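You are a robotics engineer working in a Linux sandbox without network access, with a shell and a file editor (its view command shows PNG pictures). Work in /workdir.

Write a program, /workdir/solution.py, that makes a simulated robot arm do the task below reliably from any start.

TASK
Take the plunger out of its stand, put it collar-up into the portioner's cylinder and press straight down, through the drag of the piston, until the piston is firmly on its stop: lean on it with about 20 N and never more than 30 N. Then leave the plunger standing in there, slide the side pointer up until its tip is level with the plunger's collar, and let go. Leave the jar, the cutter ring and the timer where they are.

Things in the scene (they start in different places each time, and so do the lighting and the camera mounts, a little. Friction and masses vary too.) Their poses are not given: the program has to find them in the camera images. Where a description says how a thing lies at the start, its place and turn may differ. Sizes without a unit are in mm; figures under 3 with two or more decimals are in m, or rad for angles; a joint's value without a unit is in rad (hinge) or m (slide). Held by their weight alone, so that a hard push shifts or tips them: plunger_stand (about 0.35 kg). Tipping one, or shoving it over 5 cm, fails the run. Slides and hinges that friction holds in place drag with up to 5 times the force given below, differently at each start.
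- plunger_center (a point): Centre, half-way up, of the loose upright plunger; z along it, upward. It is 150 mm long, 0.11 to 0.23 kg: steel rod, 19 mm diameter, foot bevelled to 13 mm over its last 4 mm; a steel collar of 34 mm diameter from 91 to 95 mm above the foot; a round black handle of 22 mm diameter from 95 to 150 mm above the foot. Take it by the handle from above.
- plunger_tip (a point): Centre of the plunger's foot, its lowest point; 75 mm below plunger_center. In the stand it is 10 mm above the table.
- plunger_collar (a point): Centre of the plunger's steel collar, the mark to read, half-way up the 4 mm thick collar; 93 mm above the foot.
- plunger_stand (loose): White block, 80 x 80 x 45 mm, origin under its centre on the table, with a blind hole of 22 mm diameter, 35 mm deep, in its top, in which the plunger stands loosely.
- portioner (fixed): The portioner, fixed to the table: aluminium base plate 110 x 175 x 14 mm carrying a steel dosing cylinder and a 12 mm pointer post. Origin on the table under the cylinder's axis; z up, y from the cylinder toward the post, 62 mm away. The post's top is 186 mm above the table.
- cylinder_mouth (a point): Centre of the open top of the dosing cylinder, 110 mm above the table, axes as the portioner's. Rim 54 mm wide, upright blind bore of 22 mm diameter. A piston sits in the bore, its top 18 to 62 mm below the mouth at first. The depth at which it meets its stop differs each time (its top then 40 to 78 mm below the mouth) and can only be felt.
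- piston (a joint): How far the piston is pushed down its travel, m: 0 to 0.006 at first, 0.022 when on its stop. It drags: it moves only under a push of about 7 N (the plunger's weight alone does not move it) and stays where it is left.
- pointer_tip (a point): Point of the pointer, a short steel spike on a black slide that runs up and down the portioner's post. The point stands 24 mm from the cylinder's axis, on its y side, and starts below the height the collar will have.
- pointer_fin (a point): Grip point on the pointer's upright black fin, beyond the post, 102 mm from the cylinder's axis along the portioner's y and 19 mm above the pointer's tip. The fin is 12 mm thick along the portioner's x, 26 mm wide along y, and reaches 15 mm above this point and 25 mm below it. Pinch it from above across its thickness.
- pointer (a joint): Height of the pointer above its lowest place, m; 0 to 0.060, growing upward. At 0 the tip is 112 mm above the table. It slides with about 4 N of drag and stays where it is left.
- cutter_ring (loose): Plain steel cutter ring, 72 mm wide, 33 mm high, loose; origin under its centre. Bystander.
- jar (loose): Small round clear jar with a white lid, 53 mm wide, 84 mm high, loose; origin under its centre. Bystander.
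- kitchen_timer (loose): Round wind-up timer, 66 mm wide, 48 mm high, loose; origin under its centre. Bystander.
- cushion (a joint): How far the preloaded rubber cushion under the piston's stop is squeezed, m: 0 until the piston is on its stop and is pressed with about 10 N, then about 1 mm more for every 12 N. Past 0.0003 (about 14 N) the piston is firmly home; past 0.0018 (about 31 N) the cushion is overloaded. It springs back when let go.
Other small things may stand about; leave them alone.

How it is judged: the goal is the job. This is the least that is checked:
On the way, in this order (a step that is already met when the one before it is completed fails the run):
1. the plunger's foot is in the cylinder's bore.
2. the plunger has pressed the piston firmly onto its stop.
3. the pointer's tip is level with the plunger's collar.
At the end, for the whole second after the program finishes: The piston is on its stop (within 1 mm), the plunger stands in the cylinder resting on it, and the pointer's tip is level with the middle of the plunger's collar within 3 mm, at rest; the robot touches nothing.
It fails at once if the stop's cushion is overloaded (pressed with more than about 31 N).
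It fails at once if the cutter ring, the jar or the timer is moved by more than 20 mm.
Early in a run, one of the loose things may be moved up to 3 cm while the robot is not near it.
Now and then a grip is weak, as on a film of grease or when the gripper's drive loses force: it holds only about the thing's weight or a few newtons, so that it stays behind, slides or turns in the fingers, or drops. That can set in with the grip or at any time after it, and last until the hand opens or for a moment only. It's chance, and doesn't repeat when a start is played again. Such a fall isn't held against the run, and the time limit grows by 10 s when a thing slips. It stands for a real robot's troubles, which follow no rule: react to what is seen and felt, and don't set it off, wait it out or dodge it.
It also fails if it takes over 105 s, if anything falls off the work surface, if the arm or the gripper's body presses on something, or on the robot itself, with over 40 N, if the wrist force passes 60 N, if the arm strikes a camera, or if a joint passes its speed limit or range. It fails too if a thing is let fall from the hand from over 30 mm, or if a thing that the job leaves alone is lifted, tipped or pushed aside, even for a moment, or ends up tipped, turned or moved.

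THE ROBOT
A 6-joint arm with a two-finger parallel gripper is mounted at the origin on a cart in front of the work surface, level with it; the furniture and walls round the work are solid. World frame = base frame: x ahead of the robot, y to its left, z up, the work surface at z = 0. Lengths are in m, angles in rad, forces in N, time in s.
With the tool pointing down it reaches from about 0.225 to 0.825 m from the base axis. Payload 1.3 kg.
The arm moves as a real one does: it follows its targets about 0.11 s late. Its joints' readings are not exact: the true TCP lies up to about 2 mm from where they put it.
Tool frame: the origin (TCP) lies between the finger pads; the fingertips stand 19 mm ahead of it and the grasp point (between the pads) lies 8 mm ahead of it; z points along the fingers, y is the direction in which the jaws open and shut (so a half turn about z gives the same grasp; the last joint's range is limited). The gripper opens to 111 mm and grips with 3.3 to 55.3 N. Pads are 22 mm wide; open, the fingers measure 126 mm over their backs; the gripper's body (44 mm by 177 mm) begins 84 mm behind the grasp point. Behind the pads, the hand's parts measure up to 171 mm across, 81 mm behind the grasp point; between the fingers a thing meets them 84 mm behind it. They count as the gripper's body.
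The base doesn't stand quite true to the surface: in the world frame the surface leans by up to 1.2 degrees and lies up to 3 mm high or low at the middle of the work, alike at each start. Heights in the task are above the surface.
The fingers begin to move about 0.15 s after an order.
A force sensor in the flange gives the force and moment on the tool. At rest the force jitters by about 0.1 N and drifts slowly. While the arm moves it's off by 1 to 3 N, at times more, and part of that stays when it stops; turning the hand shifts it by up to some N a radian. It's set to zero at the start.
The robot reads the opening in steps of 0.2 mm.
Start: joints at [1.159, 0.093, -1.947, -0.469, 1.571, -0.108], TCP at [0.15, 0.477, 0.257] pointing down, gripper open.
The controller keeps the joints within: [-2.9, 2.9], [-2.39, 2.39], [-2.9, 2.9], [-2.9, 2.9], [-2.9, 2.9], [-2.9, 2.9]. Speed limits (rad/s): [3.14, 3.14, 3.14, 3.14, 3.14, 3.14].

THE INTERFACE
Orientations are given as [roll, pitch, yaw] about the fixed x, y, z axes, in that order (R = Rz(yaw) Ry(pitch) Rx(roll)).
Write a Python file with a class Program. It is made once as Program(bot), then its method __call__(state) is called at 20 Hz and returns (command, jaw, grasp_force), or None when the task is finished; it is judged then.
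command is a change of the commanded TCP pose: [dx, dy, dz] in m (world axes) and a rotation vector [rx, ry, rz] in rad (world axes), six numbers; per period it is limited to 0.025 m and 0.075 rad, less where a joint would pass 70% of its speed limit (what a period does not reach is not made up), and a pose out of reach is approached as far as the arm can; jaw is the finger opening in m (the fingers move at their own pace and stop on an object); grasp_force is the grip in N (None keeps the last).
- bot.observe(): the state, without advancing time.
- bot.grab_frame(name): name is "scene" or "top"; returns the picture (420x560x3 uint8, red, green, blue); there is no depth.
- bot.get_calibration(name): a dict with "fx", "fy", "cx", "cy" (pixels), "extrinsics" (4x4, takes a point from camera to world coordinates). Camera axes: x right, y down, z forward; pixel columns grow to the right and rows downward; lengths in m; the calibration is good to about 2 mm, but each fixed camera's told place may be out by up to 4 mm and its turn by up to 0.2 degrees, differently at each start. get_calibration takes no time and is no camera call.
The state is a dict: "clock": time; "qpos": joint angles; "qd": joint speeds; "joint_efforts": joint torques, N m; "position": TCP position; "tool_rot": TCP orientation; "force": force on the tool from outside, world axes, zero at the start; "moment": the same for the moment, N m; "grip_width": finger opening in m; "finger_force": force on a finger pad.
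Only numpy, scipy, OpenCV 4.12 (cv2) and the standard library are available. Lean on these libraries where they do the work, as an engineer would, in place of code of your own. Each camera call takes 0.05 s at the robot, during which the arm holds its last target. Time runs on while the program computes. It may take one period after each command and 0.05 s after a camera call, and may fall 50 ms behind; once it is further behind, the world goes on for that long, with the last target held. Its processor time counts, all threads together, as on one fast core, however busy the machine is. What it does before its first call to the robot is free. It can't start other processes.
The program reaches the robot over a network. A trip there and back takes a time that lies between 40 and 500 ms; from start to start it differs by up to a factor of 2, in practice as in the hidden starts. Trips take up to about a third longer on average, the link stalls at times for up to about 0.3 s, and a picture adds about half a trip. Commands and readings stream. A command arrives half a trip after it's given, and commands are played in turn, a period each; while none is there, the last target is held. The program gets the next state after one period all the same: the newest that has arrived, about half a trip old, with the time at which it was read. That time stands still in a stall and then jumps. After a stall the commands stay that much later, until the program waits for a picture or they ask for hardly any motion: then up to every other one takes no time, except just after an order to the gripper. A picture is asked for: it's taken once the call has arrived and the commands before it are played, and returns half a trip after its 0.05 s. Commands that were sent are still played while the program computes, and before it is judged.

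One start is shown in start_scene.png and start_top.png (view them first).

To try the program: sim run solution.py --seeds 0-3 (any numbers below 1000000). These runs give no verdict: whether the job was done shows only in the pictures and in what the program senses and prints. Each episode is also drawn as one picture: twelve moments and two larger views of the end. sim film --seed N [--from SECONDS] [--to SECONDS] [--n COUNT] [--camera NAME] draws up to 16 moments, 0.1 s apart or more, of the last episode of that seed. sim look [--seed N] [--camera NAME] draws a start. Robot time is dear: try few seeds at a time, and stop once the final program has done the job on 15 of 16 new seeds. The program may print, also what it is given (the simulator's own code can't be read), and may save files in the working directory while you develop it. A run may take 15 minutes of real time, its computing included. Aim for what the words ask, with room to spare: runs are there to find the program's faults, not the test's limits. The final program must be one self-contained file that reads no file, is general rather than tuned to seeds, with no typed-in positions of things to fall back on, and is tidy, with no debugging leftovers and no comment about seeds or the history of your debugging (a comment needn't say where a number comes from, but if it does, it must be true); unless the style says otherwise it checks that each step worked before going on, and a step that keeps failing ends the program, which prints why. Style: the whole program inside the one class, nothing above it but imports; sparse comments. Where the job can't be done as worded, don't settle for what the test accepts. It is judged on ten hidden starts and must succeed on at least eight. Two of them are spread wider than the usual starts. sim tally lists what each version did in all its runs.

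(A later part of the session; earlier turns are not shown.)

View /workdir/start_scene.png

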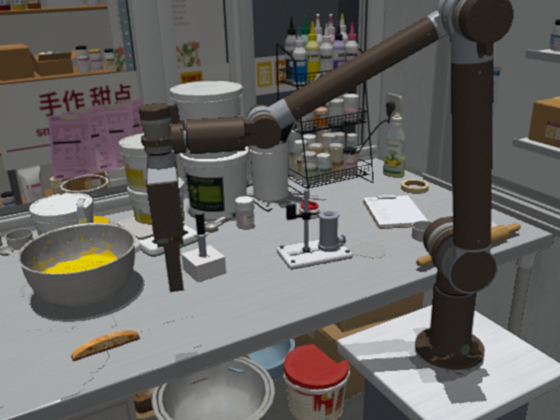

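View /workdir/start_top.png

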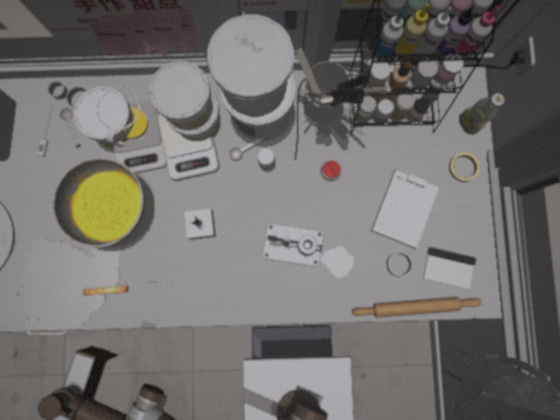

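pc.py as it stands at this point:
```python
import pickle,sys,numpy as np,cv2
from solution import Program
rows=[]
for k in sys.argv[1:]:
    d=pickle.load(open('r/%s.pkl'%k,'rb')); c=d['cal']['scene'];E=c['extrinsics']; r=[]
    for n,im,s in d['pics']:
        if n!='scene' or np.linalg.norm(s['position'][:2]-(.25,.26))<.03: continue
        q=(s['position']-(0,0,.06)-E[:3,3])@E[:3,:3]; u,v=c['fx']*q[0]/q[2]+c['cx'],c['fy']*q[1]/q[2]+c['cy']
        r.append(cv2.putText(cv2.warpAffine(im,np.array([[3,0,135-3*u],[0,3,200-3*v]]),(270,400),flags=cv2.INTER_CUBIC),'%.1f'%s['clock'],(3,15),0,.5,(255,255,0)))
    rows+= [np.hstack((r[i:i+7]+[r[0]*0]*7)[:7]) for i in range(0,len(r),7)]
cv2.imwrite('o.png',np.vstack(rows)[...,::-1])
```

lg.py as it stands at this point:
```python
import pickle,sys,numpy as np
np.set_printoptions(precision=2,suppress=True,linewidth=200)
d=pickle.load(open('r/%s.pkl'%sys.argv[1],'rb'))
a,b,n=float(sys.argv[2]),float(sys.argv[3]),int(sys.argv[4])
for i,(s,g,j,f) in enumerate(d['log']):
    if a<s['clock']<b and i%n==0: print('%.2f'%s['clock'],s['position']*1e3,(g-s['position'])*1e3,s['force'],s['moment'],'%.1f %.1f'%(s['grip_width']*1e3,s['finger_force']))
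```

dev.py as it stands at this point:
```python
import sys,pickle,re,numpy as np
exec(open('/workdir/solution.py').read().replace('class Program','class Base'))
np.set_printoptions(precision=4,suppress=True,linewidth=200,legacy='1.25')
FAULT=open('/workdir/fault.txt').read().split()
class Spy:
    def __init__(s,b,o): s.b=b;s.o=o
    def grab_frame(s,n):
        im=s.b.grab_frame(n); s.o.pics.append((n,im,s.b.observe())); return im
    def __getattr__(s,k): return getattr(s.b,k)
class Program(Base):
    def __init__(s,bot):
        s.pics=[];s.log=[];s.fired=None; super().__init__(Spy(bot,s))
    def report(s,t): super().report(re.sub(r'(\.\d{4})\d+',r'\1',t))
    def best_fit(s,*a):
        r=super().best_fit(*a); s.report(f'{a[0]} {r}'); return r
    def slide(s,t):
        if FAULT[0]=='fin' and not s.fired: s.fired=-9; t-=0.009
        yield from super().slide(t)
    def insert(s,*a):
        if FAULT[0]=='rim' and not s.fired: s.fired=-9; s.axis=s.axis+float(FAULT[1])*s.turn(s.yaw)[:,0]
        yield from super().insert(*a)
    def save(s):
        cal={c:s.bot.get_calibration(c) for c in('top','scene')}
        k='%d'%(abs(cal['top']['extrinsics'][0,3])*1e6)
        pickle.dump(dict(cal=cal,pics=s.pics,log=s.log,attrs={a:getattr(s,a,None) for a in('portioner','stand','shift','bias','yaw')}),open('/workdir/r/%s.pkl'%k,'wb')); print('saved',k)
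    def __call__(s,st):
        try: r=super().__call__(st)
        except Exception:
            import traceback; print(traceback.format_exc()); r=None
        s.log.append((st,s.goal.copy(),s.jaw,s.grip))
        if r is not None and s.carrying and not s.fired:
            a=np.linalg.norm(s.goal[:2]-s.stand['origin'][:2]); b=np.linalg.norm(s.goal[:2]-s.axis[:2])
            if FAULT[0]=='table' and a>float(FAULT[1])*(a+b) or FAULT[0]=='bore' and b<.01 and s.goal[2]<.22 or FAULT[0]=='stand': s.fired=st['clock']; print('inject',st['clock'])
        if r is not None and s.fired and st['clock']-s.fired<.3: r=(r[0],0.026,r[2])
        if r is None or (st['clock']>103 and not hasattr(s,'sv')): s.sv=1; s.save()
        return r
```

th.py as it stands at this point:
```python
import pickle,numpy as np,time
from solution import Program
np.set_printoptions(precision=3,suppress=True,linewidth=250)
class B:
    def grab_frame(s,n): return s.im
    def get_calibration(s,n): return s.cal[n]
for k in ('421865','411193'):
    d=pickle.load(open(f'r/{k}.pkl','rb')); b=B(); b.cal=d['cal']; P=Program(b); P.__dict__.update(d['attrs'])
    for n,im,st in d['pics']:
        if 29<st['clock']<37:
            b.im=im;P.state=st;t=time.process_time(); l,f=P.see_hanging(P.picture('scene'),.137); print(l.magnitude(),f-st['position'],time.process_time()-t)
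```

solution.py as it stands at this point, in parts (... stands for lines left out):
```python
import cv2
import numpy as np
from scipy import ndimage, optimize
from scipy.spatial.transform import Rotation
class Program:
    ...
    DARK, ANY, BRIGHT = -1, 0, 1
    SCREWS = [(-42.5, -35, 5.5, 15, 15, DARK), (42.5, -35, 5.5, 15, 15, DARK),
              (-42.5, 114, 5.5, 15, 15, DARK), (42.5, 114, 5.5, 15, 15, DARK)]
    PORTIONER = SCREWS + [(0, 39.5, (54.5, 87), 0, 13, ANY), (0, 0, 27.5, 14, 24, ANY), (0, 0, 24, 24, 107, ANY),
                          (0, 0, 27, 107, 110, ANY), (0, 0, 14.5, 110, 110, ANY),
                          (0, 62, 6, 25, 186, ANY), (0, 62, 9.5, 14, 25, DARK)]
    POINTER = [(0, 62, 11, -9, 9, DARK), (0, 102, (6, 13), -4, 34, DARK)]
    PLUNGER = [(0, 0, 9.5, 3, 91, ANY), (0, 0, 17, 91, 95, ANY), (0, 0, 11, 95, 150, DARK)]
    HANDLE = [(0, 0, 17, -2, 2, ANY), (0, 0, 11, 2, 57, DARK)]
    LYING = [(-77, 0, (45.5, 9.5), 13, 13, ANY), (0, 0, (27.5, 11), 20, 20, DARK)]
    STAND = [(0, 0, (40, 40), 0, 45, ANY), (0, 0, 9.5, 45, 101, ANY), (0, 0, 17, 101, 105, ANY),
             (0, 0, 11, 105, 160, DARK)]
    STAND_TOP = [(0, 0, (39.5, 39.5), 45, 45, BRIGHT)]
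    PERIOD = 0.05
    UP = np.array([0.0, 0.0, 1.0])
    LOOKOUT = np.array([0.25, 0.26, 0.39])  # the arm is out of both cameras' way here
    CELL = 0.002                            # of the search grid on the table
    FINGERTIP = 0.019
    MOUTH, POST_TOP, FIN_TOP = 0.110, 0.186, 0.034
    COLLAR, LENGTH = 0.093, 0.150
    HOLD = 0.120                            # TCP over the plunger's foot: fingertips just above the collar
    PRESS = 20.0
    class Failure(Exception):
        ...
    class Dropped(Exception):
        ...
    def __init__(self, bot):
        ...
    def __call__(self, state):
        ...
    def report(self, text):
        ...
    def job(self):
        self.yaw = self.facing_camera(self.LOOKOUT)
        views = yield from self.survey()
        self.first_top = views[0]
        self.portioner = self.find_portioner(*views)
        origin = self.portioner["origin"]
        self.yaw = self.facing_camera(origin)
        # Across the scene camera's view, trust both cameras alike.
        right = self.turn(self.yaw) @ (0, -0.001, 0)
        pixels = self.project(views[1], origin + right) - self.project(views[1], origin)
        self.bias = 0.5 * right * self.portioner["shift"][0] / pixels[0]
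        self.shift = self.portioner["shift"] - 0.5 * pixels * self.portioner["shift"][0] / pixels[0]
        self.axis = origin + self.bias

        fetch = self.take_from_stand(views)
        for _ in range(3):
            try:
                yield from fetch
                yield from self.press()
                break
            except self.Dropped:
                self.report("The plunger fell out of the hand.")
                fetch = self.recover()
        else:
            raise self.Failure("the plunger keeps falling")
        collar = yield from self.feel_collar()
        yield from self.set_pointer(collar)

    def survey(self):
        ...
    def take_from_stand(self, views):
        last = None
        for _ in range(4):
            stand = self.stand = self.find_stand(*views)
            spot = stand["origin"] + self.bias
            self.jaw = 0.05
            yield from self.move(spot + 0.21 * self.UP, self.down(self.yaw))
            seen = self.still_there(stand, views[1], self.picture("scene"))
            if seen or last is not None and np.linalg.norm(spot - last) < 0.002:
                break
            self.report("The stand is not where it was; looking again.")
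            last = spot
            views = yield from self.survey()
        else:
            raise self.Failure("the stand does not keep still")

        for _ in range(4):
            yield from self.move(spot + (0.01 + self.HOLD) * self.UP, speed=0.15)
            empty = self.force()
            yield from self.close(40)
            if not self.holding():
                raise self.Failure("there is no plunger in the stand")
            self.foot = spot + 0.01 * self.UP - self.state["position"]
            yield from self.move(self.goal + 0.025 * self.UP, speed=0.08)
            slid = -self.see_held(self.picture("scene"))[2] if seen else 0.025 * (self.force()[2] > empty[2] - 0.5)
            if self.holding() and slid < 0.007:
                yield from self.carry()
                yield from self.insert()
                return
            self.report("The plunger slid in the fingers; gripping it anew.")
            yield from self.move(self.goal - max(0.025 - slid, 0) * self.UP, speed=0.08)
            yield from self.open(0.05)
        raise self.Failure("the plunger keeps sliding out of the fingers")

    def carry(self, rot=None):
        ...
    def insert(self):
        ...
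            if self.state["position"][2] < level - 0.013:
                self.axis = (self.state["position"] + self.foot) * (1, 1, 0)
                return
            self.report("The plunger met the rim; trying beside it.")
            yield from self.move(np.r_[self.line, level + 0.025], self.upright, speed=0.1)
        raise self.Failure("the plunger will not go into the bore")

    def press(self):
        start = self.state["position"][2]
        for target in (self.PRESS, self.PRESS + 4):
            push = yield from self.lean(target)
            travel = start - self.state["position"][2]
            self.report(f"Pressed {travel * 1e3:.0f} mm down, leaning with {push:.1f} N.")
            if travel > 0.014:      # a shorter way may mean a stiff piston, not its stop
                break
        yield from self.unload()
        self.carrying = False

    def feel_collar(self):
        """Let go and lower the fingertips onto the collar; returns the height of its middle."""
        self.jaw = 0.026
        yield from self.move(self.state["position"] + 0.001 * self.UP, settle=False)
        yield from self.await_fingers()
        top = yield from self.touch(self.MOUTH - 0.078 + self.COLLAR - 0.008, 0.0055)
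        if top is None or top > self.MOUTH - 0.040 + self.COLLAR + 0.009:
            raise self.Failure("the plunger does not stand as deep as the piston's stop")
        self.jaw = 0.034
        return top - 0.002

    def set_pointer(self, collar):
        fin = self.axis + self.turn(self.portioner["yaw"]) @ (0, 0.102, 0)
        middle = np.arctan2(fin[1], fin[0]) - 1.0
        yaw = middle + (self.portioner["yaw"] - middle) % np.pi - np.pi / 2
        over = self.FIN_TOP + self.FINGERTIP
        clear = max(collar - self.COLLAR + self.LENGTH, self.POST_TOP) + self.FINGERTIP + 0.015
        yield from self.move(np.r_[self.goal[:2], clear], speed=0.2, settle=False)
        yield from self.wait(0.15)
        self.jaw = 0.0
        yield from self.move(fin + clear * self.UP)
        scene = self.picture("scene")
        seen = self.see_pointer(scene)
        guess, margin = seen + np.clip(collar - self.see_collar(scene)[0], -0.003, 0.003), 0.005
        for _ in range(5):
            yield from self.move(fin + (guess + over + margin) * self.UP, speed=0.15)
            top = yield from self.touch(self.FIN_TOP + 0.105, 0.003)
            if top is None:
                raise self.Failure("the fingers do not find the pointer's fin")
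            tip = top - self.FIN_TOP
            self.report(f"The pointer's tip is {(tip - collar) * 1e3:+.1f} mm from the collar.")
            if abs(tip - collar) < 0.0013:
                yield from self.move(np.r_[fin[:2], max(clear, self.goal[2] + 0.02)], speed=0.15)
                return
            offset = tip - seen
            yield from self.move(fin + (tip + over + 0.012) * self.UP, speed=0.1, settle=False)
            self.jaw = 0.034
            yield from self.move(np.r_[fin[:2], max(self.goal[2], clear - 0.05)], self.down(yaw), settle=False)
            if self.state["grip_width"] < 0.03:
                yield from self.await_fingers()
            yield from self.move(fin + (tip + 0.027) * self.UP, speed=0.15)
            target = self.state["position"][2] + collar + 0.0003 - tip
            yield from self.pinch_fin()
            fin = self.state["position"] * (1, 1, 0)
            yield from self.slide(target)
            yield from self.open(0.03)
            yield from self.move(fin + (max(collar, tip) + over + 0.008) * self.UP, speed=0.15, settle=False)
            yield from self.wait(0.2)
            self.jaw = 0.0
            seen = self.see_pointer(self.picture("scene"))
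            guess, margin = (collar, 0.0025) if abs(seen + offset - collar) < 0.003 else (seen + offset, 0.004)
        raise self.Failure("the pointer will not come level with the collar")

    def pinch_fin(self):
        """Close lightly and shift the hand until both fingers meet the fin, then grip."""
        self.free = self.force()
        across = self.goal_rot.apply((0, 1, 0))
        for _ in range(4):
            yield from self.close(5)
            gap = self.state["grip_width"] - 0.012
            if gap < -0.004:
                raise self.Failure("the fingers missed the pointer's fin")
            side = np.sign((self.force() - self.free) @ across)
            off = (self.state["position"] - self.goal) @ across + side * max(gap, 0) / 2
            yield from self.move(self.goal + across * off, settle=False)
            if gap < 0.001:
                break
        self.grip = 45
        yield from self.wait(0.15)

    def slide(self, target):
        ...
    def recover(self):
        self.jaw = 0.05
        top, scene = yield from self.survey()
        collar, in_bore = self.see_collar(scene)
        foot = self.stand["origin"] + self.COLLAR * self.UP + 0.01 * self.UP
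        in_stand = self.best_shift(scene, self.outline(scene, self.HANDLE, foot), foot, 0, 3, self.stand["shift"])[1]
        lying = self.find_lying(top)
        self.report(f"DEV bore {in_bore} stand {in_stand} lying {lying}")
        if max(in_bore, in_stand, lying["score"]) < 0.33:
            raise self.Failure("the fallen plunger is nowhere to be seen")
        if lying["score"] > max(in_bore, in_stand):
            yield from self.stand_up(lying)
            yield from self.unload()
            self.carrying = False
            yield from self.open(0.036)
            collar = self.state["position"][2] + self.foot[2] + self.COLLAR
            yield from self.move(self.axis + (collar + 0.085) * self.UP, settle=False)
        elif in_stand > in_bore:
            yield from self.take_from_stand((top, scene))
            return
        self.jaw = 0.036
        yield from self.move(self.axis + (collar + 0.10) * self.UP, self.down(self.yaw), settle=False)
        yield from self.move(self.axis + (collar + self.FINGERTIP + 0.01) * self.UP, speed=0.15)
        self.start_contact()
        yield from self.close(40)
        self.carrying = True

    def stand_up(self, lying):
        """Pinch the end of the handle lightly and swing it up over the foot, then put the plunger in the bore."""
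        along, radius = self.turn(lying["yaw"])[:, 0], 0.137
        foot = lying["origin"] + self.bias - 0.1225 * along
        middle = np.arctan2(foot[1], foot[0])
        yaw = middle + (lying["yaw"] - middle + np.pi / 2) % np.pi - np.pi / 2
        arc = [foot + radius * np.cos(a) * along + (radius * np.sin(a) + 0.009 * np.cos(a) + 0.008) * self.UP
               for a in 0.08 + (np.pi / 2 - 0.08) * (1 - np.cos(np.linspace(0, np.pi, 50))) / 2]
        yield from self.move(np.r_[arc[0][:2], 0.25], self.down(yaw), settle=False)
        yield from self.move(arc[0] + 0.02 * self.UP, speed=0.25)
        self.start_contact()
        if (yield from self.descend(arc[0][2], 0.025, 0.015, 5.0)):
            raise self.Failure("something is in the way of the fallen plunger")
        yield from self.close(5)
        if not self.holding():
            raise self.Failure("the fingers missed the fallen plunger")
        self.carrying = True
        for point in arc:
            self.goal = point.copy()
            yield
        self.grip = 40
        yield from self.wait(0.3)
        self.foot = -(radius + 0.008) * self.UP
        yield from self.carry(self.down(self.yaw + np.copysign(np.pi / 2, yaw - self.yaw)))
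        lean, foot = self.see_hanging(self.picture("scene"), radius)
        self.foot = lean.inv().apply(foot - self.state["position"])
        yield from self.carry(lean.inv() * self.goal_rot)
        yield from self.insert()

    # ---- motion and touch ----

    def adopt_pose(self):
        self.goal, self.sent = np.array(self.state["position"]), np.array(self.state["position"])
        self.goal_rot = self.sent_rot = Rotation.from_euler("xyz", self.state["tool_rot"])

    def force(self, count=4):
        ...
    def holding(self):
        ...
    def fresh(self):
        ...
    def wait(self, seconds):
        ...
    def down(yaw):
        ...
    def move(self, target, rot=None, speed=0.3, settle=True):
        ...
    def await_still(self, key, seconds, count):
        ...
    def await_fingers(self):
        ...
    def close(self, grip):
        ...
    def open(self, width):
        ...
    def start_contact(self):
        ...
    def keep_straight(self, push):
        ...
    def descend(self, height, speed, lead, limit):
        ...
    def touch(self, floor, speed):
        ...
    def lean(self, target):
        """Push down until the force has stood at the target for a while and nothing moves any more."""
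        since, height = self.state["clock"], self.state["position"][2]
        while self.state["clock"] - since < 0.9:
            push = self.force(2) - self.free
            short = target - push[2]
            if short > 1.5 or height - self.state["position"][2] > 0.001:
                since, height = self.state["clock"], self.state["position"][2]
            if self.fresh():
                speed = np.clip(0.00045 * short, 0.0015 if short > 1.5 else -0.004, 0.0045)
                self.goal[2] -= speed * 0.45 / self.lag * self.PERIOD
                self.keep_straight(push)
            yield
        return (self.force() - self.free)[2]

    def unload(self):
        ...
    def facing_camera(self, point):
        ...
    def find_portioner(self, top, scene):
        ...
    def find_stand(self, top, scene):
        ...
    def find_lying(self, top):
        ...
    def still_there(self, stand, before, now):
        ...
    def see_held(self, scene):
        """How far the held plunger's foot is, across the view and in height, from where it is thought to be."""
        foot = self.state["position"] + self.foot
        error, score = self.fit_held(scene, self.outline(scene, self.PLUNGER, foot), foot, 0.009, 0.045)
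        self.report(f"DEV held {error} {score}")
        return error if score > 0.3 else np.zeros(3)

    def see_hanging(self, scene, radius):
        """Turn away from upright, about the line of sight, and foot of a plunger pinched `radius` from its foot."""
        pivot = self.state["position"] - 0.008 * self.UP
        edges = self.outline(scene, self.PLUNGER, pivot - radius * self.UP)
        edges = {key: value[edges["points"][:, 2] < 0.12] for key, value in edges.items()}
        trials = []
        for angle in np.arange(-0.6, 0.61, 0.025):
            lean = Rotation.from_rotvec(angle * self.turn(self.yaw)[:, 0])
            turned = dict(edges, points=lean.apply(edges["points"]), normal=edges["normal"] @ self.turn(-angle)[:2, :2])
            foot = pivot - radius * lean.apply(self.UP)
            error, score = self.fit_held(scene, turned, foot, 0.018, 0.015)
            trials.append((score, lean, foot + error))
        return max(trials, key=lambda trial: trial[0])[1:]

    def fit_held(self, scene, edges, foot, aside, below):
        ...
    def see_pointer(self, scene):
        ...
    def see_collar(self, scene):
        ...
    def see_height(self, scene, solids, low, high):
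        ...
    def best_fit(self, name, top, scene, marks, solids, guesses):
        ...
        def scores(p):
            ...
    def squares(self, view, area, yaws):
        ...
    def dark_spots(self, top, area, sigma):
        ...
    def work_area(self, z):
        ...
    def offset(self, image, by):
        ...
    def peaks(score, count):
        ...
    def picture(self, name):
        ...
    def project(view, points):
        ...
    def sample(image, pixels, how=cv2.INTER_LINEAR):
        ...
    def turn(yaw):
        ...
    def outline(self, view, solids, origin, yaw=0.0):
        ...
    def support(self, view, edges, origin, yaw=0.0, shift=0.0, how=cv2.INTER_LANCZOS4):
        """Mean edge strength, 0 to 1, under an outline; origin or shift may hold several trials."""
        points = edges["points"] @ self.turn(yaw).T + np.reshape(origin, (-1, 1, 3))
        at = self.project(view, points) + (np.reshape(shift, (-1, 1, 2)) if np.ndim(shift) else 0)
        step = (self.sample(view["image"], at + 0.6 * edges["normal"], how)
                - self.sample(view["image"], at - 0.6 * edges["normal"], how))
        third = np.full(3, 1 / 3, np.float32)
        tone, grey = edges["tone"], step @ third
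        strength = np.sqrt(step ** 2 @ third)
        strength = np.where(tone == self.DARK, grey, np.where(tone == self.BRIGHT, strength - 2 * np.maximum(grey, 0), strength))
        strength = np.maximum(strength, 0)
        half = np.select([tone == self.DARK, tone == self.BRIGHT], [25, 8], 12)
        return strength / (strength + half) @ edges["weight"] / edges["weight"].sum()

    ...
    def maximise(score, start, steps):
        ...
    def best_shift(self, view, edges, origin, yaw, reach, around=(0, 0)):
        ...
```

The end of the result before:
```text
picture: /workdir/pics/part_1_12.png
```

```bash
cd /workdir; python3 - <<'E'
s=open('solution.py').read()
def sub(a,b,new):
    global s
    i=s.index(a); j=s.index(b,i); s=s[:i]+new+s[j:]
def rep(a,b):
    global s
    assert a in s,a
    s=s.replace(a,b)
sub('    def press','    def set_pointer','''    def press(self):
        """Press the piston home and let go; returns the height of the collar's middle."""
        start = self.state["position"][2]
        # A light grip lets the fingertips slide down onto the collar, which then carries the push.
        self.grip = 3.5
        for target in (self.PRESS, self.PRESS + 4):
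            push = yield from self.lean(target)
            travel = start - self.state["position"][2]
            self.report(f"Went {travel * 1e3:.0f} mm down and leaned with {push:.1f} N.")
            if travel > 0.018:      # a shorter way may mean a stiff piston, not its stop
                break
        height = self.state["position"][2]
        for _ in self.unload():
            if self.force(1)[2] - self.free[2] > 7:
                height = self.state["position"][2]
            yield
        self.carrying = False
        yield from self.open(0.03)
        collar = height - self.FINGERTIP - 0.002
        if not 0.033 < self.MOUTH + self.COLLAR - collar < 0.085:
            raise self.Failure("the plunger does not stand at a depth where the piston's stop can be")
        return collar

''')
rep('                yield from self.press()\n','                collar = yield from self.press()\n')
rep('        collar = yield from self.feel_collar()\n','')
rep('''            short = target - push[2]
''','''            short = target - push[2]
            if push[2] > 15:
                self.grip = 40
''')
rep('''            target = self.state["position"][2] + collar + 0.0003 - tip
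            yield from self.pinch_fin()
''','''            before = self.state["position"][2]
            yield from self.pinch_fin()
            # The pinch can pull the hand up or down a little, and the pointer may or may not follow.
            target = (before + self.state["position"][2]) / 2 + collar + 0.0003 - tip
''')
rep('abs(tip - collar) < 0.0013','abs(tip - collar) < 0.0014')
rep('''        yield from self.move(arc[0] + 0.02 * self.UP, speed=0.25)''','''        yield from self.move(arc[0] + 0.045 * self.UP, speed=0.25)''')
rep('0.025, 0.015, 5.0','0.02, 0.008, 4.0')
rep('''        yield from self.close(5)
        if not self.holding''','''        yield from self.close(3.5)
        if not self.holding''')
rep('[:, 0], 0.137','[:, 0], 0.135')
sub('        lean, foot = self.see_hanging','    # ---- motion','''        for _ in range(4):
            lean, foot = self.see_hanging(self.picture("scene"), radius)
            self.foot = foot - self.state["position"]
            if lean.magnitude() < 0.03:
                break
            self.foot = lean.inv().apply(self.foot)
            yield from self.carry(lean.inv() * self.goal_rot)
        else:
            raise self.Failure("the plunger will not hang straight")
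        yield from self.insert()
        if self.state["position"][2] + self.foot[2] < self.MOUTH - 0.072:
            raise self.Failure("the plunger went down beside the cylinder")

''')
rep('np.arange(-0.6, 0.61, 0.025)','np.arange(-0.65, 0.66, 0.025)')
rep('foot, 0.018, 0.015','foot, 0.027, 0.018')
rep('lying["score"]) < 0.33','lying["score"]) < 0.38')
rep('        self.jaw = 0.034\n            yield','        self.jaw = 0.034\n            yield')
open('solution.py','w').write(s)
E
sed -i "s/for k in ('421865','411193')/for k in ('421865','411193','415045')/; s/29<st\['clock'\]<37/29<st['clock']<38/" th.py; OMP_NUM_THREADS=1 python3 th.py
python3 - <<'E'
d=open('/workdir/dev.py').read()
d=d.replace("    def save(s)","""    def set_pointer(s,collar):
        if FAULT[0]=='verify':
            yield from s.move(np.r_[s.goal[:2],collar+.057+.019+.005]); yield from s.close(20)
            top=yield from s.touch(collar+.05,.003); s.report(f'VERIFY top-based minus press-based {top-.057-collar}')
        yield from super().set_pointer(collar)
    def save(s)""")
open('/workdir/dev.py','w').write(d)
E
F='grep -v -e drawn -e printed -e origin.*shift'
echo verify > fault.txt; sim run dev.py --seeds 18-21 | $F
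```

```text
0.32499999999999973 [-0.015 -0.028 -0.138] 1.102264404
0.32499999999999973 [-0.016 -0.028 -0.138] 1.0867881739999998
0.39999999999999974 [-0.02  -0.048 -0.132] 1.1074992960000003
5.551115123125782e-16 [ 0.001  0.003 -0.141] 0.9489931120000001
0.14999999999999955 [-0.008 -0.01  -0.151] 0.9888051519999994
0.14999999999999955 [-0.002 -0.003 -0.158] 0.9277373249999998
seed 18: ran (65.18 s, 1.18 s of it while the program computed)
  peaks (forces smoothed over 0.04 s; joint_speed as a share of its limit): {'wrist_N': 22.22, 'joint_speed': 0.39}
     10.6 s  DEV held [0.0003 0.0008 0.0023] 0.4338
     14.6 s  DEV held [-0.0004 -0.0007  0.0004] 0.4225
     32.1 s  Went 26 mm down and leaned with 20.2 N.
     41.1 s  VERIFY top-based minus press-based 0.0001
     48.2 s  The pointer's tip is -37.3 mm from the collar.
     62.3 s  The pointer's tip is -0.1 mm from the collar.
    saved 403321
seed 19: ran (64.94 s, 1.16 s of it while the program computed)
  peaks (forces smoothed over 0.04 s; joint_speed as a share of its limit): {'wrist_N': 17.65, 'joint_speed': 0.39}
     10.2 s  DEV held [0.0011 0.003  0.0027] 0.4203
     15.0 s  DEV held [ 0.002   0.0029 -0.0024] 0.4028
     34.2 s  Went 28 mm down and leaned with 19.1 N.
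     42.7 s  VERIFY top-based minus press-based 0.0001
     49.0 s  The pointer's tip is -27.4 mm from the collar.
     61.9 s  The pointer's tip is -0.0 mm from the collar.
    saved 413407
seed 20: ran (64.51 s, 0.97 s of it while the program computed)
  peaks (forces smoothed over 0.04 s; joint_speed as a share of its limit): {'wrist_N': 20.31, 'joint_speed': 0.39}
     10.5 s  DEV held [-0.0007 -0.0017  0.0027] 0.4163
     14.6 s  DEV held [-0.0028 -0.0035 -0.0007] 0.4336
     34.1 s  Went 26 mm down and leaned with 19.0 N.
     42.8 s  VERIFY top-based minus press-based 2.7073e-05
     49.7 s  The pointer's tip is -23.6 mm from the collar.
     61.7 s  The pointer's tip is -0.0 mm from the collar.
    saved 439326
seed 21: ran (64.84 s, 1.19 s of it while the program computed)
  peaks (forces smoothed over 0.04 s; joint_speed as a share of its limit): {'wrist_N': 21.87, 'joint_speed': 0.39}
     10.6 s  DEV held [0.0012 0.0018 0.0009] 0.5064
     14.1 s  DEV held [0.0009 0.0019 0.002 ] 0.4053
     31.8 s  Went 30 mm down and leaned with 19.3 N.
     40.7 s  VERIFY top-based minus press-based 6.8387e-05
     47.8 s  The pointer's tip is -37.7 mm from the collar.
     62.1 s  The pointer's tip is +0.2 mm from the collar.
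    saved 432060
4 run
```

```bash
cd /workdir; cat > th.py <<'E'
import pickle,numpy as np,time,cv2
from solution import Program
np.set_printoptions(precision=3,suppress=True,linewidth=250)
class B:
    def grab_frame(s,n): return s.im
    def get_calibration(s,n): return s.cal[n]
I=[]
for k in ('421865','411193','415045'):
    d=pickle.load(open(f'r/{k}.pkl','rb')); b=B(); b.cal=d['cal']; P=Program(b); P.__dict__.update(d['attrs'])
    b.im=d['pics'][1][1]; first=P.picture('scene')
    for n,im,st in d['pics']:
        if 29<st['clock']<38:
            b.im=im;P.state=st;sc=P.picture('scene')
            ch=dict(sc,image=-np.minimum(np.abs(sc['image']-first['image']),25)*3)
            pl=P.PLUNGER; l,f=P.see_hanging(sc,.135)
            P.PLUNGER=[p[:5]+(-1,) for p in pl]; l2,f2=P.see_hanging(ch,.135); P.PLUNGER=pl
            print(k,'%.3f'%l.magnitude(),f-st['position'],'%.3f'%l2.magnitude(),f2-st['position'])
            u,v=P.project(sc,st['position']).astype(int); I.append(cv2.resize(np.vstack([im[v-30:v+90,u-45:u+45],(-ch['image'][v-30:v+90,u-45:u+45]*3).astype(np.uint8)]),None,fx=3,fy=3))
cv2.imwrite('o.png',np.hstack(I)[...,::-1])
E
OMP_NUM_THREADS=1 python3 th.py
```

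View /workdir/o.png

```text
421865 0.325 [-0.015 -0.028 -0.138] 0.325 [-0.016 -0.028 -0.139]
421865 0.325 [-0.016 -0.028 -0.138] 0.325 [-0.016 -0.028 -0.138]
411193 0.425 [-0.02  -0.049 -0.131] 0.400 [-0.02  -0.048 -0.133]
411193 0.000 [ 0.001  0.003 -0.141] 0.000 [ 0.001  0.003 -0.142]
415045 0.150 [-0.008 -0.01  -0.151] 0.575 [-0.047 -0.061 -0.115]
415045 0.150 [-0.002 -0.003 -0.158] 0.450 [-0.036 -0.047 -0.123]
```

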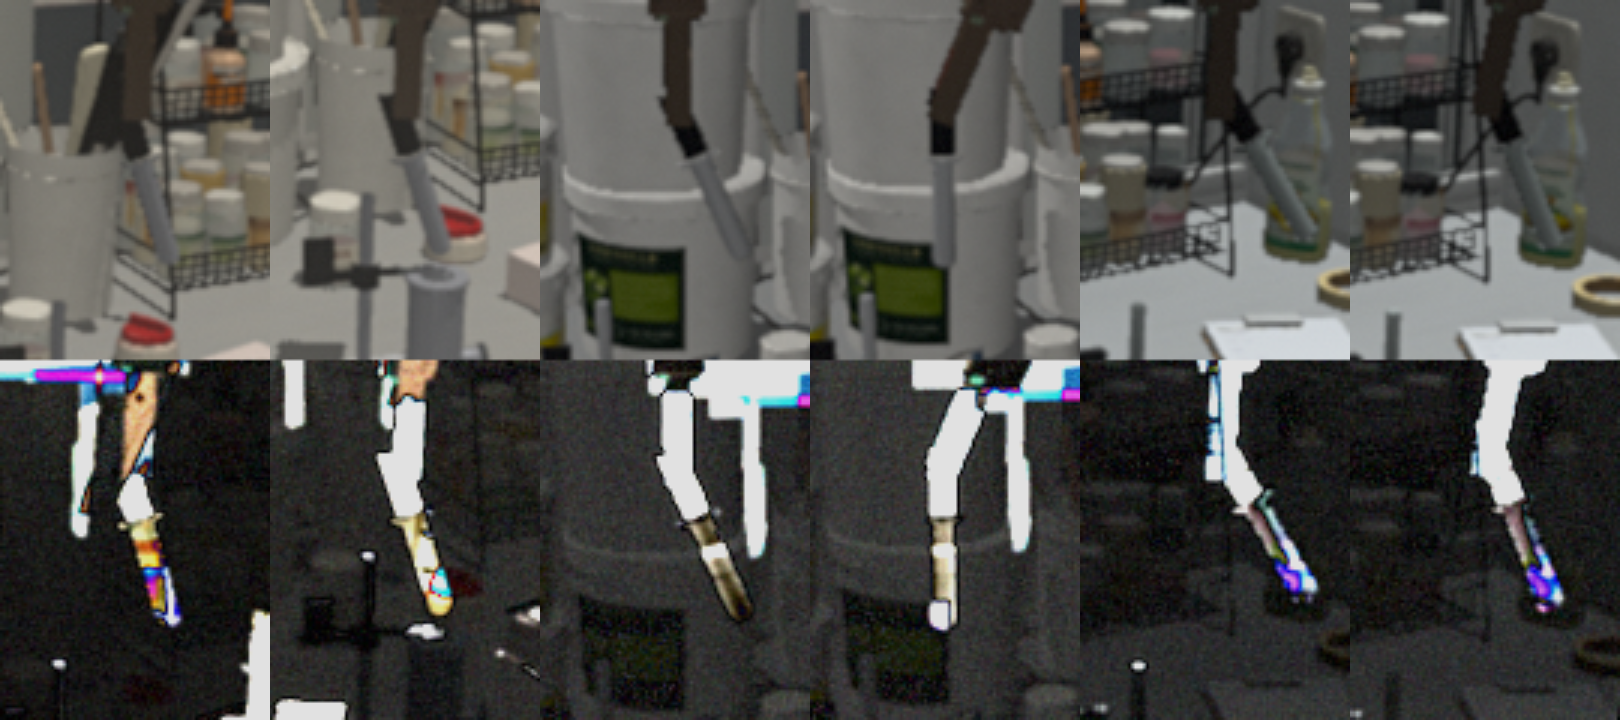

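```bash
cd /workdir; python3 - <<'E'
s=open('solution.py').read()
def sub(a,b,new):
    global s
    i=s.index(a); j=s.index(b,i); s=s[:i]+new+s[j:]
def rep(a,b):
    global s
    assert a in s,a
    s=s.replace(a,b)
rep('''        pivot = self.state["position"] - 0.008 * self.UP
        edges = self.outline(scene, self.PLUNGER, pivot - radius * self.UP)
''','''        change = dict(scene, image=-3 * np.minimum(np.abs(scene["image"] - self.first_scene["image"]), 25))
        pivot = self.state["position"] - 0.008 * self.UP
        edges = self.outline(scene, [(*solid[:5], self.DARK) for solid in self.PLUNGER], pivot - radius * self.UP)
''')
rep('self.fit_held(scene, turned','self.fit_held(change, turned')
rep('np.arange(-0.65, 0.66, 0.025)','np.arange(-0.7, 0.71, 0.025)')
rep('''        views = yield from self.survey()
        self.first_top = views[0]
''','''        views = self.first_top, self.first_scene = yield from self.survey()
''')
sub('        right = self.turn(self.yaw) @ (0, -0.001','        self.axis = origin','''        step = 0.001 * self.turn(self.yaw)[:, 1]
        pixels = self.project(views[1], origin + step) - self.project(views[1], origin)
        count = 0.5 * self.portioner["shift"][0] / pixels[0]
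        self.bias, self.shift = count * step, self.portioner["shift"] - count * pixels
''')
rep('"The plunger fell out of the hand."','"The plunger is not in the hand; looking for it."')
rep('"the plunger keeps falling"','"the hand cannot keep hold of the plunger"')
rep('raise self.Failure("there is no plunger in the stand")','raise self.Dropped()')
rep('"The stand is not where it was; looking again."','"The stand has moved or is hidden; looking again."')
rep('''            slid = -self.see_held(self.picture("scene"))[2] if seen else 0.025 * (self.force()[2] > empty[2] - 0.5)
''','''            if seen:
                slid = -self.see_held(self.picture("scene"))[2]
            else:
                slid = 0.0 if empty[2] - self.force()[2] > 0.5 else 0.025
''')
sub('        self.report(f"DEV bore','            yield from self.stand_up','''        if max(in_bore, lying["score"]) < max(in_stand, 0.38):
            yield from self.take_from_stand((top, scene))
            return
        if lying["score"] > in_bore:
''')
rep('''        elif in_stand > in_bore:
            yield from self.take_from_stand((top, scene))
            return
''','')
rep('self.stand["origin"] + self.COLLAR * self.UP + 0.01 * self.UP','self.stand["origin"] + (0.01 + self.COLLAR) * self.UP')
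rep('''        foot = self.stand["origin"] + (0.01 + self.COLLAR) * self.UP
        in_stand = self.best_shift(scene, self.outline(scene, self.HANDLE, foot), foot, 0, 3, self.stand["shift"])[1]
''','''        at = self.stand["origin"] + (0.01 + self.COLLAR) * self.UP
        _, in_stand = self.best_shift(scene, self.outline(scene, self.HANDLE, at), at, 0, 3, self.stand["shift"])
''')
rep('        self.report(f"DEV held {error} {score}")\n','')
sub('        third = np.full','        half = np.select','''        third = np.full(3, 1 / 3, np.float32)
        tone, grey, contrast = edges["tone"], step @ third, np.sqrt(step ** 2 @ third)
        strength = np.select([tone == self.DARK, tone == self.BRIGHT], [grey, contrast - 2 * grey.clip(0)], contrast)
        strength = strength.clip(0)
''')
open('solution.py','w').write(s)
E
grep -n DEV solution.py; awk 'length>120' solution.py; F='grep -v -e drawn -e printed -e origin.*shift'
echo table 0.4 > fault.txt; sim run dev.py --seeds 12-13 | $F; sed -n 60,260p solution.py
```

```text
seed 12: ran (84.34 s, 2.62 s of it while the program computed)
  peaks (forces smoothed over 0.04 s; joint_speed as a share of its limit): {'wrist_N': 20.59, 'joint_speed': 0.54}
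    inject 12.0167
     12.8 s  The plunger is not in the hand; looking for it.
     58.3 s  Went 34 mm down and leaned with 19.6 N.
     67.9 s  The pointer's tip is -34.0 mm from the collar.
     81.5 s  The pointer's tip is +0.9 mm from the collar.
    saved 415045
seed 13: ran (59.73 s, 2.6 s of it while the program computed)
  peaks (forces smoothed over 0.04 s; joint_speed as a share of its limit): {'wrist_N': 14.6, 'joint_speed': 0.44}
    inject 12.9167
     13.8 s  The plunger is not in the hand; looking for it.
     46.8 s  The plunger is not in the hand; looking for it.
     58.2 s  Giving up: the fingers missed the fallen plunger.
    saved 433024
2 run
            else:
                next(self.steps)
        except StopIteration:
            return None
        except self.Failure as why:
            self.report(f"Giving up: {why}.")
            return None
        command = np.r_[self.goal - self.sent, (self.goal_rot * self.sent_rot.inv()).as_rotvec()]
        self.sent, self.sent_rot = self.goal.copy(), self.goal_rot
        return command, self.jaw, self.grip

    def report(self, text):
        print(f"{self.state['clock']:5.1f} s  {text}")

    # ---- the job ----

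    def job(self):
        self.yaw = self.facing_camera(self.LOOKOUT)
        views = self.first_top, self.first_scene = yield from self.survey()
        self.portioner = self.find_portioner(*views)
        origin = self.portioner["origin"]
        self.yaw = self.facing_camera(origin)
        # Across the scene camera's view, trust both cameras alike.
        step = 0.001 * self.turn(self.yaw)[:, 1]
        pixels = self.project(views[1], origin + step) - self.project(views[1], origin)
        count = 0.5 * self.portioner["shift"][0] / pixels[0]
        self.bias, self.shift = count * step, self.portioner["shift"] - count * pixels
        self.axis = origin + self.bias

        fetch = self.take_from_stand(views)
        for _ in range(3):
            try:
                yield from fetch
                collar = yield from self.press()
                break
            except self.Dropped:
                self.report("The plunger is not in the hand; looking for it.")
                fetch = self.recover()
        else:
            raise self.Failure("the hand cannot keep hold of the plunger")
        yield from self.set_pointer(collar)

    def survey(self):
        if self.goal[0] > self.LOOKOUT[0] + 0.01:
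            yield from self.move(np.r_[self.goal[:2], max(self.goal[2], 0.28)], settle=False)
        yield from self.move(self.LOOKOUT, self.down(self.yaw), speed=0.4)
        self.adopt_pose()
        top = self.picture("top")
        before = self.bot.observe()["clock"]
        scene = self.picture("scene")
        self.lag = np.clip(self.bot.observe()["clock"] - before, 0.45, 0.8)
        return top, scene

    def take_from_stand(self, views):
        last = None
        for _ in range(4):
            stand = self.stand = self.find_stand(*views)
            spot = stand["origin"] + self.bias
            self.jaw = 0.05
            yield from self.move(spot + 0.21 * self.UP, self.down(self.yaw))
            seen = self.still_there(stand, views[1], self.picture("scene"))
            if seen or last is not None and np.linalg.norm(spot - last) < 0.002:
                break
            self.report("The stand has moved or is hidden; looking again.")
            last = spot
            views = yield from self.survey()
        else:
            raise self.Failure("the stand does not keep still")

        for _ in range(4):
            yield from self.move(spot + (0.01 + self.HOLD) * self.UP, speed=0.15)
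            empty = self.force()
            yield from self.close(40)
            if not self.holding():
                raise self.Dropped()
            self.foot = spot + 0.01 * self.UP - self.state["position"]
            yield from self.move(self.goal + 0.025 * self.UP, speed=0.08)
            if seen:
                slid = -self.see_held(self.picture("scene"))[2]
            else:
                slid = 0.0 if empty[2] - self.force()[2] > 0.5 else 0.025
            if self.holding() and slid < 0.007:
                yield from self.carry()
                yield from self.insert()
                return
            self.report("The plunger slid in the fingers; gripping it anew.")
            yield from self.move(self.goal - max(0.025 - slid, 0) * self.UP, speed=0.08)
            yield from self.open(0.05)
        raise self.Failure("the plunger keeps sliding out of the fingers")

    def carry(self, rot=None):
        self.carrying = True
        height = self.POST_TOP + 0.025 - self.foot[2]
        yield from self.move(np.r_[self.goal[:2], height], speed=0.25, settle=False)
        yield from self.move(np.r_[self.axis[:2] - self.foot[:2], height], rot)

    def insert(self):
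        for search in (0, 0.005, -0.005, 0.01, -0.01):
            error = self.see_held(self.picture("scene"))
            self.foot = self.foot + error * (1, 1, abs(error[2]) > 0.005)
            level = self.MOUTH - self.foot[2]
            aim = self.axis + search * self.turn(self.yaw)[:, 0] - self.foot
            yield from self.move(np.r_[aim[:2], level + 0.007], speed=0.2)
            self.start_contact()
            if not (yield from self.descend(level - 0.008, 0.01, 0.006, 5.0)):
                if not (yield from self.descend(0.032 + self.COLLAR + self.FINGERTIP, 0.016, 0.009, 3.0)):
                    raise self.Failure("the plunger met no piston")
            if self.state["position"][2] < level - 0.013:
                self.axis = (self.state["position"] + self.foot) * (1, 1, 0)
                return
            self.report("The plunger met the rim; trying beside it.")
            yield from self.move(np.r_[self.line, level + 0.025], self.upright, speed=0.1)
        raise self.Failure("the plunger will not go into the bore")

    def press(self):
        """Press the piston home and let go; returns the height of the collar's middle."""
        start = self.state["position"][2]
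        # A light grip lets the fingertips slide down onto the collar, which then carries the push.
        self.grip = 3.5
        for target in (self.PRESS, self.PRESS + 4):
            push = yield from self.lean(target)
            travel = start - self.state["position"][2]
            self.report(f"Went {travel * 1e3:.0f} mm down and leaned with {push:.1f} N.")
            if travel > 0.018:      # a shorter way may mean a stiff piston, not its stop
                break
        height = self.state["position"][2]
        for _ in self.unload():
            if self.force(1)[2] - self.free[2] > 7:
                height = self.state["position"][2]
            yield
        self.carrying = False
        yield from self.open(0.03)
        collar = height - self.FINGERTIP - 0.002
        if not 0.033 < self.MOUTH + self.COLLAR - collar < 0.085:
            raise self.Failure("the plunger does not stand at a depth where the piston's stop can be")
        return collar

    def set_pointer(self, collar):
        fin = self.axis + self.turn(self.portioner["yaw"]) @ (0, 0.102, 0)
        middle = np.arctan2(fin[1], fin[0]) - 1.0
        yaw = middle + (self.portioner["yaw"] - middle) % np.pi - np.pi / 2
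        over = self.FIN_TOP + self.FINGERTIP
        clear = max(collar - self.COLLAR + self.LENGTH, self.POST_TOP) + self.FINGERTIP + 0.015
        yield from self.move(np.r_[self.goal[:2], clear], speed=0.2, settle=False)
        yield from self.wait(0.15)
        self.jaw = 0.0
        yield from self.move(fin + clear * self.UP)
        scene = self.picture("scene")
        seen = self.see_pointer(scene)
        guess, margin = seen + np.clip(collar - self.see_collar(scene)[0], -0.003, 0.003), 0.005
        for _ in range(5):
            yield from self.move(fin + (guess + over + margin) * self.UP, speed=0.15)
            top = yield from self.touch(self.FIN_TOP + 0.105, 0.003)
            if top is None:
                raise self.Failure("the fingers do not find the pointer's fin")
            tip = top - self.FIN_TOP
            self.report(f"The pointer's tip is {(tip - collar) * 1e3:+.1f} mm from the collar.")
            if abs(tip - collar) < 0.0014:
                yield from self.move(np.r_[fin[:2], max(clear, self.goal[2] + 0.02)], speed=0.15)
                return
            offset = tip - seen
            yield from self.move(fin + (tip + over + 0.012) * self.UP, speed=0.1, settle=False)
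            self.jaw = 0.034
            yield from self.move(np.r_[fin[:2], max(self.goal[2], clear - 0.05)], self.down(yaw), settle=False)
            if self.state["grip_width"] < 0.03:
                yield from self.await_fingers()
            yield from self.move(fin + (tip + 0.027) * self.UP, speed=0.15)
            before = self.state["position"][2]
            yield from self.pinch_fin()
            # The pinch can pull the hand up or down a little, and the pointer may or may not follow.
            target = (before + self.state["position"][2]) / 2 + collar + 0.0003 - tip
            fin = self.state["position"] * (1, 1, 0)
            yield from self.slide(target)
            yield from self.open(0.03)
            yield from self.move(fin + (max(collar, tip) + over + 0.008) * self.UP, speed=0.15, settle=False)
            yield from self.wait(0.2)
            self.jaw = 0.0
            seen = self.see_pointer(self.picture("scene"))
            guess, margin = (collar, 0.0025) if abs(seen + offset - collar) < 0.003 else (seen + offset, 0.004)
        raise self.Failure("the pointer will not come level with the collar")

    def pinch_fin(self):
        """Close lightly and shift the hand until both fingers meet the fin, then grip."""
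        self.free = self.force()
        across = self.goal_rot.apply((0, 1, 0))
        for _ in range(4):
            yield from self.close(5)
            gap = self.state["grip_width"] - 0.012
            if gap < -0.004:
                raise self.Failure("the fingers missed the pointer's fin")
            side = np.sign((self.force() - self.free) @ across)
            off = (self.state["position"] - self.goal) @ across + side * max(gap, 0) / 2
            yield from self.move(self.goal + across * off, settle=False)
            if gap < 0.001:
                break
        self.grip = 45
        yield from self.wait(0.15)

    def slide(self, target):
        sense = np.sign(target - self.state["position"][2])
        self.upright = self.goal_rot
```

```bash
cd /workdir; python3 pc.py 433024;  python3 lg.py 433024 33 47.5 8 | cut -c1-130
```

View /workdir/o.png

```text
33.17 [ 528.06 -158.54  354.76] [-1.09  0.74 -1.13] [ 5.9  -1.59 -1.95] [-0.02  0.04 -0.18] 21.2 40.0
33.56 [ 527.04 -158.85  353.1 ] [1.34 2.96 0.53] [ 5.55 -1.95 -1.38] [-0.03  0.04 -0.17] 21.2 40.0
33.95 [ 529.96 -147.31  348.85] [-1.53 -8.52  4.78] [ 6.74 -0.03 -2.56] [ 0.31 -0.27 -0.17] 21.2 40.0
34.37 [ 529.63 -156.    353.26] [-1.2   0.17  0.37] [ 6.19 -0.05 -2.51] [ 0.26 -0.24 -0.15] 21.2 40.0
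35.88 [ 530.51 -157.24  353.73] [ -1.67   1.96 -49.68] [ 5.59  0.16 -1.74] [ 0.26 -0.17 -0.15] 21.2 40.0
36.29 [ 531.48 -157.54  293.35] [ -2.31   2.72 -29.88] [ 5.47  0.08 -1.81] [ 0.26 -0.24 -0.15] 21.2 40.0
36.68 [ 531.04 -157.44  265.18] [-1.88  2.62 -1.71] [ 6.38 -0.39 -1.95] [ 0.24 -0.25 -0.16] 21.2 40.0
37.08 [ 530.32 -156.49  263.74] [-1.13  1.57 -2.77] [ 6.11 -0.58 -2.23] [ 0.24 -0.25 -0.15] 21.2 40.0
37.48 [ 530.43 -155.82  260.46] [-1.25  0.23 -3.49] [ 6.23 -0.55 -2.4 ] [ 0.25 -0.26 -0.16] 21.2 40.0
37.88 [ 530.61 -155.91  256.41] [-1.54 -0.41 -3.45] [ 5.85 -0.6  -2.14] [ 0.25 -0.25 -0.14] 21.2 40.0
38.27 [ 530.56 -155.87  252.41] [-1.62 -1.18 -3.44] [ 6.35 -0.33 -2.68] [ 0.28 -0.14 -0.17] 21.2 40.0
38.68 [ 530.59 -155.85  248.22] [-1.7  -1.77 -4.15] [ 5.64 -0.25 -1.92] [ 0.38  0.   -0.22] 21.2 40.0
39.08 [ 530.09 -157.21  242.61] [-1.27 -0.96 -4.94] [ 5.21  0.76 -1.81] [ 0.68  0.2  -0.26] 21.2 40.0
39.37 [ 529.74 -158.14  237.98] [-0.67  0.28 -5.91] [ 4.    2.05 -2.  ] [ 0.91  0.46 -0.34] 21.2 40.1
39.89 [ 529.96 -158.35  231.32] [-0.67  1.12 -5.65] [ 3.03  3.05 -1.39] [ 1.21  0.83 -0.44] 21.2 40.2
40.29 [ 531.5  -159.53  229.85] [-1.39  1.46 -2.11] [-0.38  4.87  8.7 ] [ 1.41  2.24 -0.68] 21.2 40.8
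40.69 [ 531.3  -159.53  229.63] [-0.82  0.94  1.42] [0.98 4.3  7.99] [ 1.28  1.91 -0.62] 21.2 40.7
41.08 [ 530.94 -159.39  229.82] [-0.46  0.79  2.46] [2.72 3.58 4.  ] [ 1.15  1.25 -0.48] 21.2 40.4
41.49 [ 530.73 -159.36  229.86] [-0.25  0.76  2.54] [3.57 3.01 1.72] [ 1.08  0.88 -0.42] 21.2 40.2
41.89 [ 530.54 -166.62  232.52] [-0.06  8.02 -0.13] [ 6.48 -0.22 -0.17] [ 0.11 -0.17 -0.14] 36.0 0.0
42.28 [ 529.83 -165.58  231.74] [-1.28  4.39 28.07] [ 6.83 -0.26 -0.37] [ 0.13 -0.16 -0.15] 36.0 0.0
42.68 [ 529.66 -164.5   263.14] [-1.38  2.93  1.62] [ 6.28 -0.99  0.81] [ 0.12 -0.16 -0.15] 36.0 0.0
43.08 [ 532.29 -161.1   268.8 ] [-4.01 -0.47 -0.43] [ 6.24  0.12 -0.21] [ 0.14 -0.14 -0.17] 36.0 0.0
43.48 [ 533.27 -157.8   272.81] [-4.99 -3.78  0.21] [ 5.59  0.57 -0.84] [ 0.12 -0.09 -0.17] 36.0 0.0
43.88 [ 533.12 -158.02  277.6 ] [-4.84 -3.56 -0.56] [ 5.81  1.   -0.75] [ 0.06 -0.01 -0.17] 36.0 0.0
44.29 [ 530.64 -157.42  277.53] [-2.36 -4.15  1.23] [4.53 2.11 0.43] [-0.    0.   -0.14] 36.0 0.0
44.69 [ 530.31 -159.01  279.61] [ -2.03  -2.57 -36.35] [ 3.86  2.45 -0.57] [ 0.    0.02 -0.14] 36.0 0.0
45.08 [ 530.72 -162.56  239.69] [ -2.44   0.99 -31.92] [ 5.26  2.48 -0.32] [-0.02  0.02 -0.13] 36.0 0.0
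45.48 [ 531.42 -160.24  210.61] [-3.14 -1.33 -2.85] [5.5  2.69 1.99] [ 0.11 -0.16 -0.13] 36.0 0.9
45.89 [ 530.76 -162.07  209.41] [-2.48  0.5  -1.65] [6.55 3.35 4.35] [ 0.18 -0.28 -0.14] 36.0 1.8
46.27 [ 529.71 -162.69  208.04] [-1.43  1.11 -0.28] [6.31 2.9  3.  ] [ 0.14 -0.27 -0.14] 32.5 1.4
46.68 [ 526.49 -164.23  204.12] [1.79 2.65 3.64] [4.85 2.29 0.49] [ 0.01  0.   -0.15] 0.4 0.0
47.08 [ 526.47 -164.07  204.08] [ 2.1   2.64 48.66] [5.15 1.64 0.45] [-0.01 -0.02 -0.14] 0.4 0.0
47.48 [ 526.59 -163.69  253.1 ] [-2.49  9.01 28.67] [3.96 2.86 0.29] [-0.02  0.   -0.14] 47.5 0.0
```

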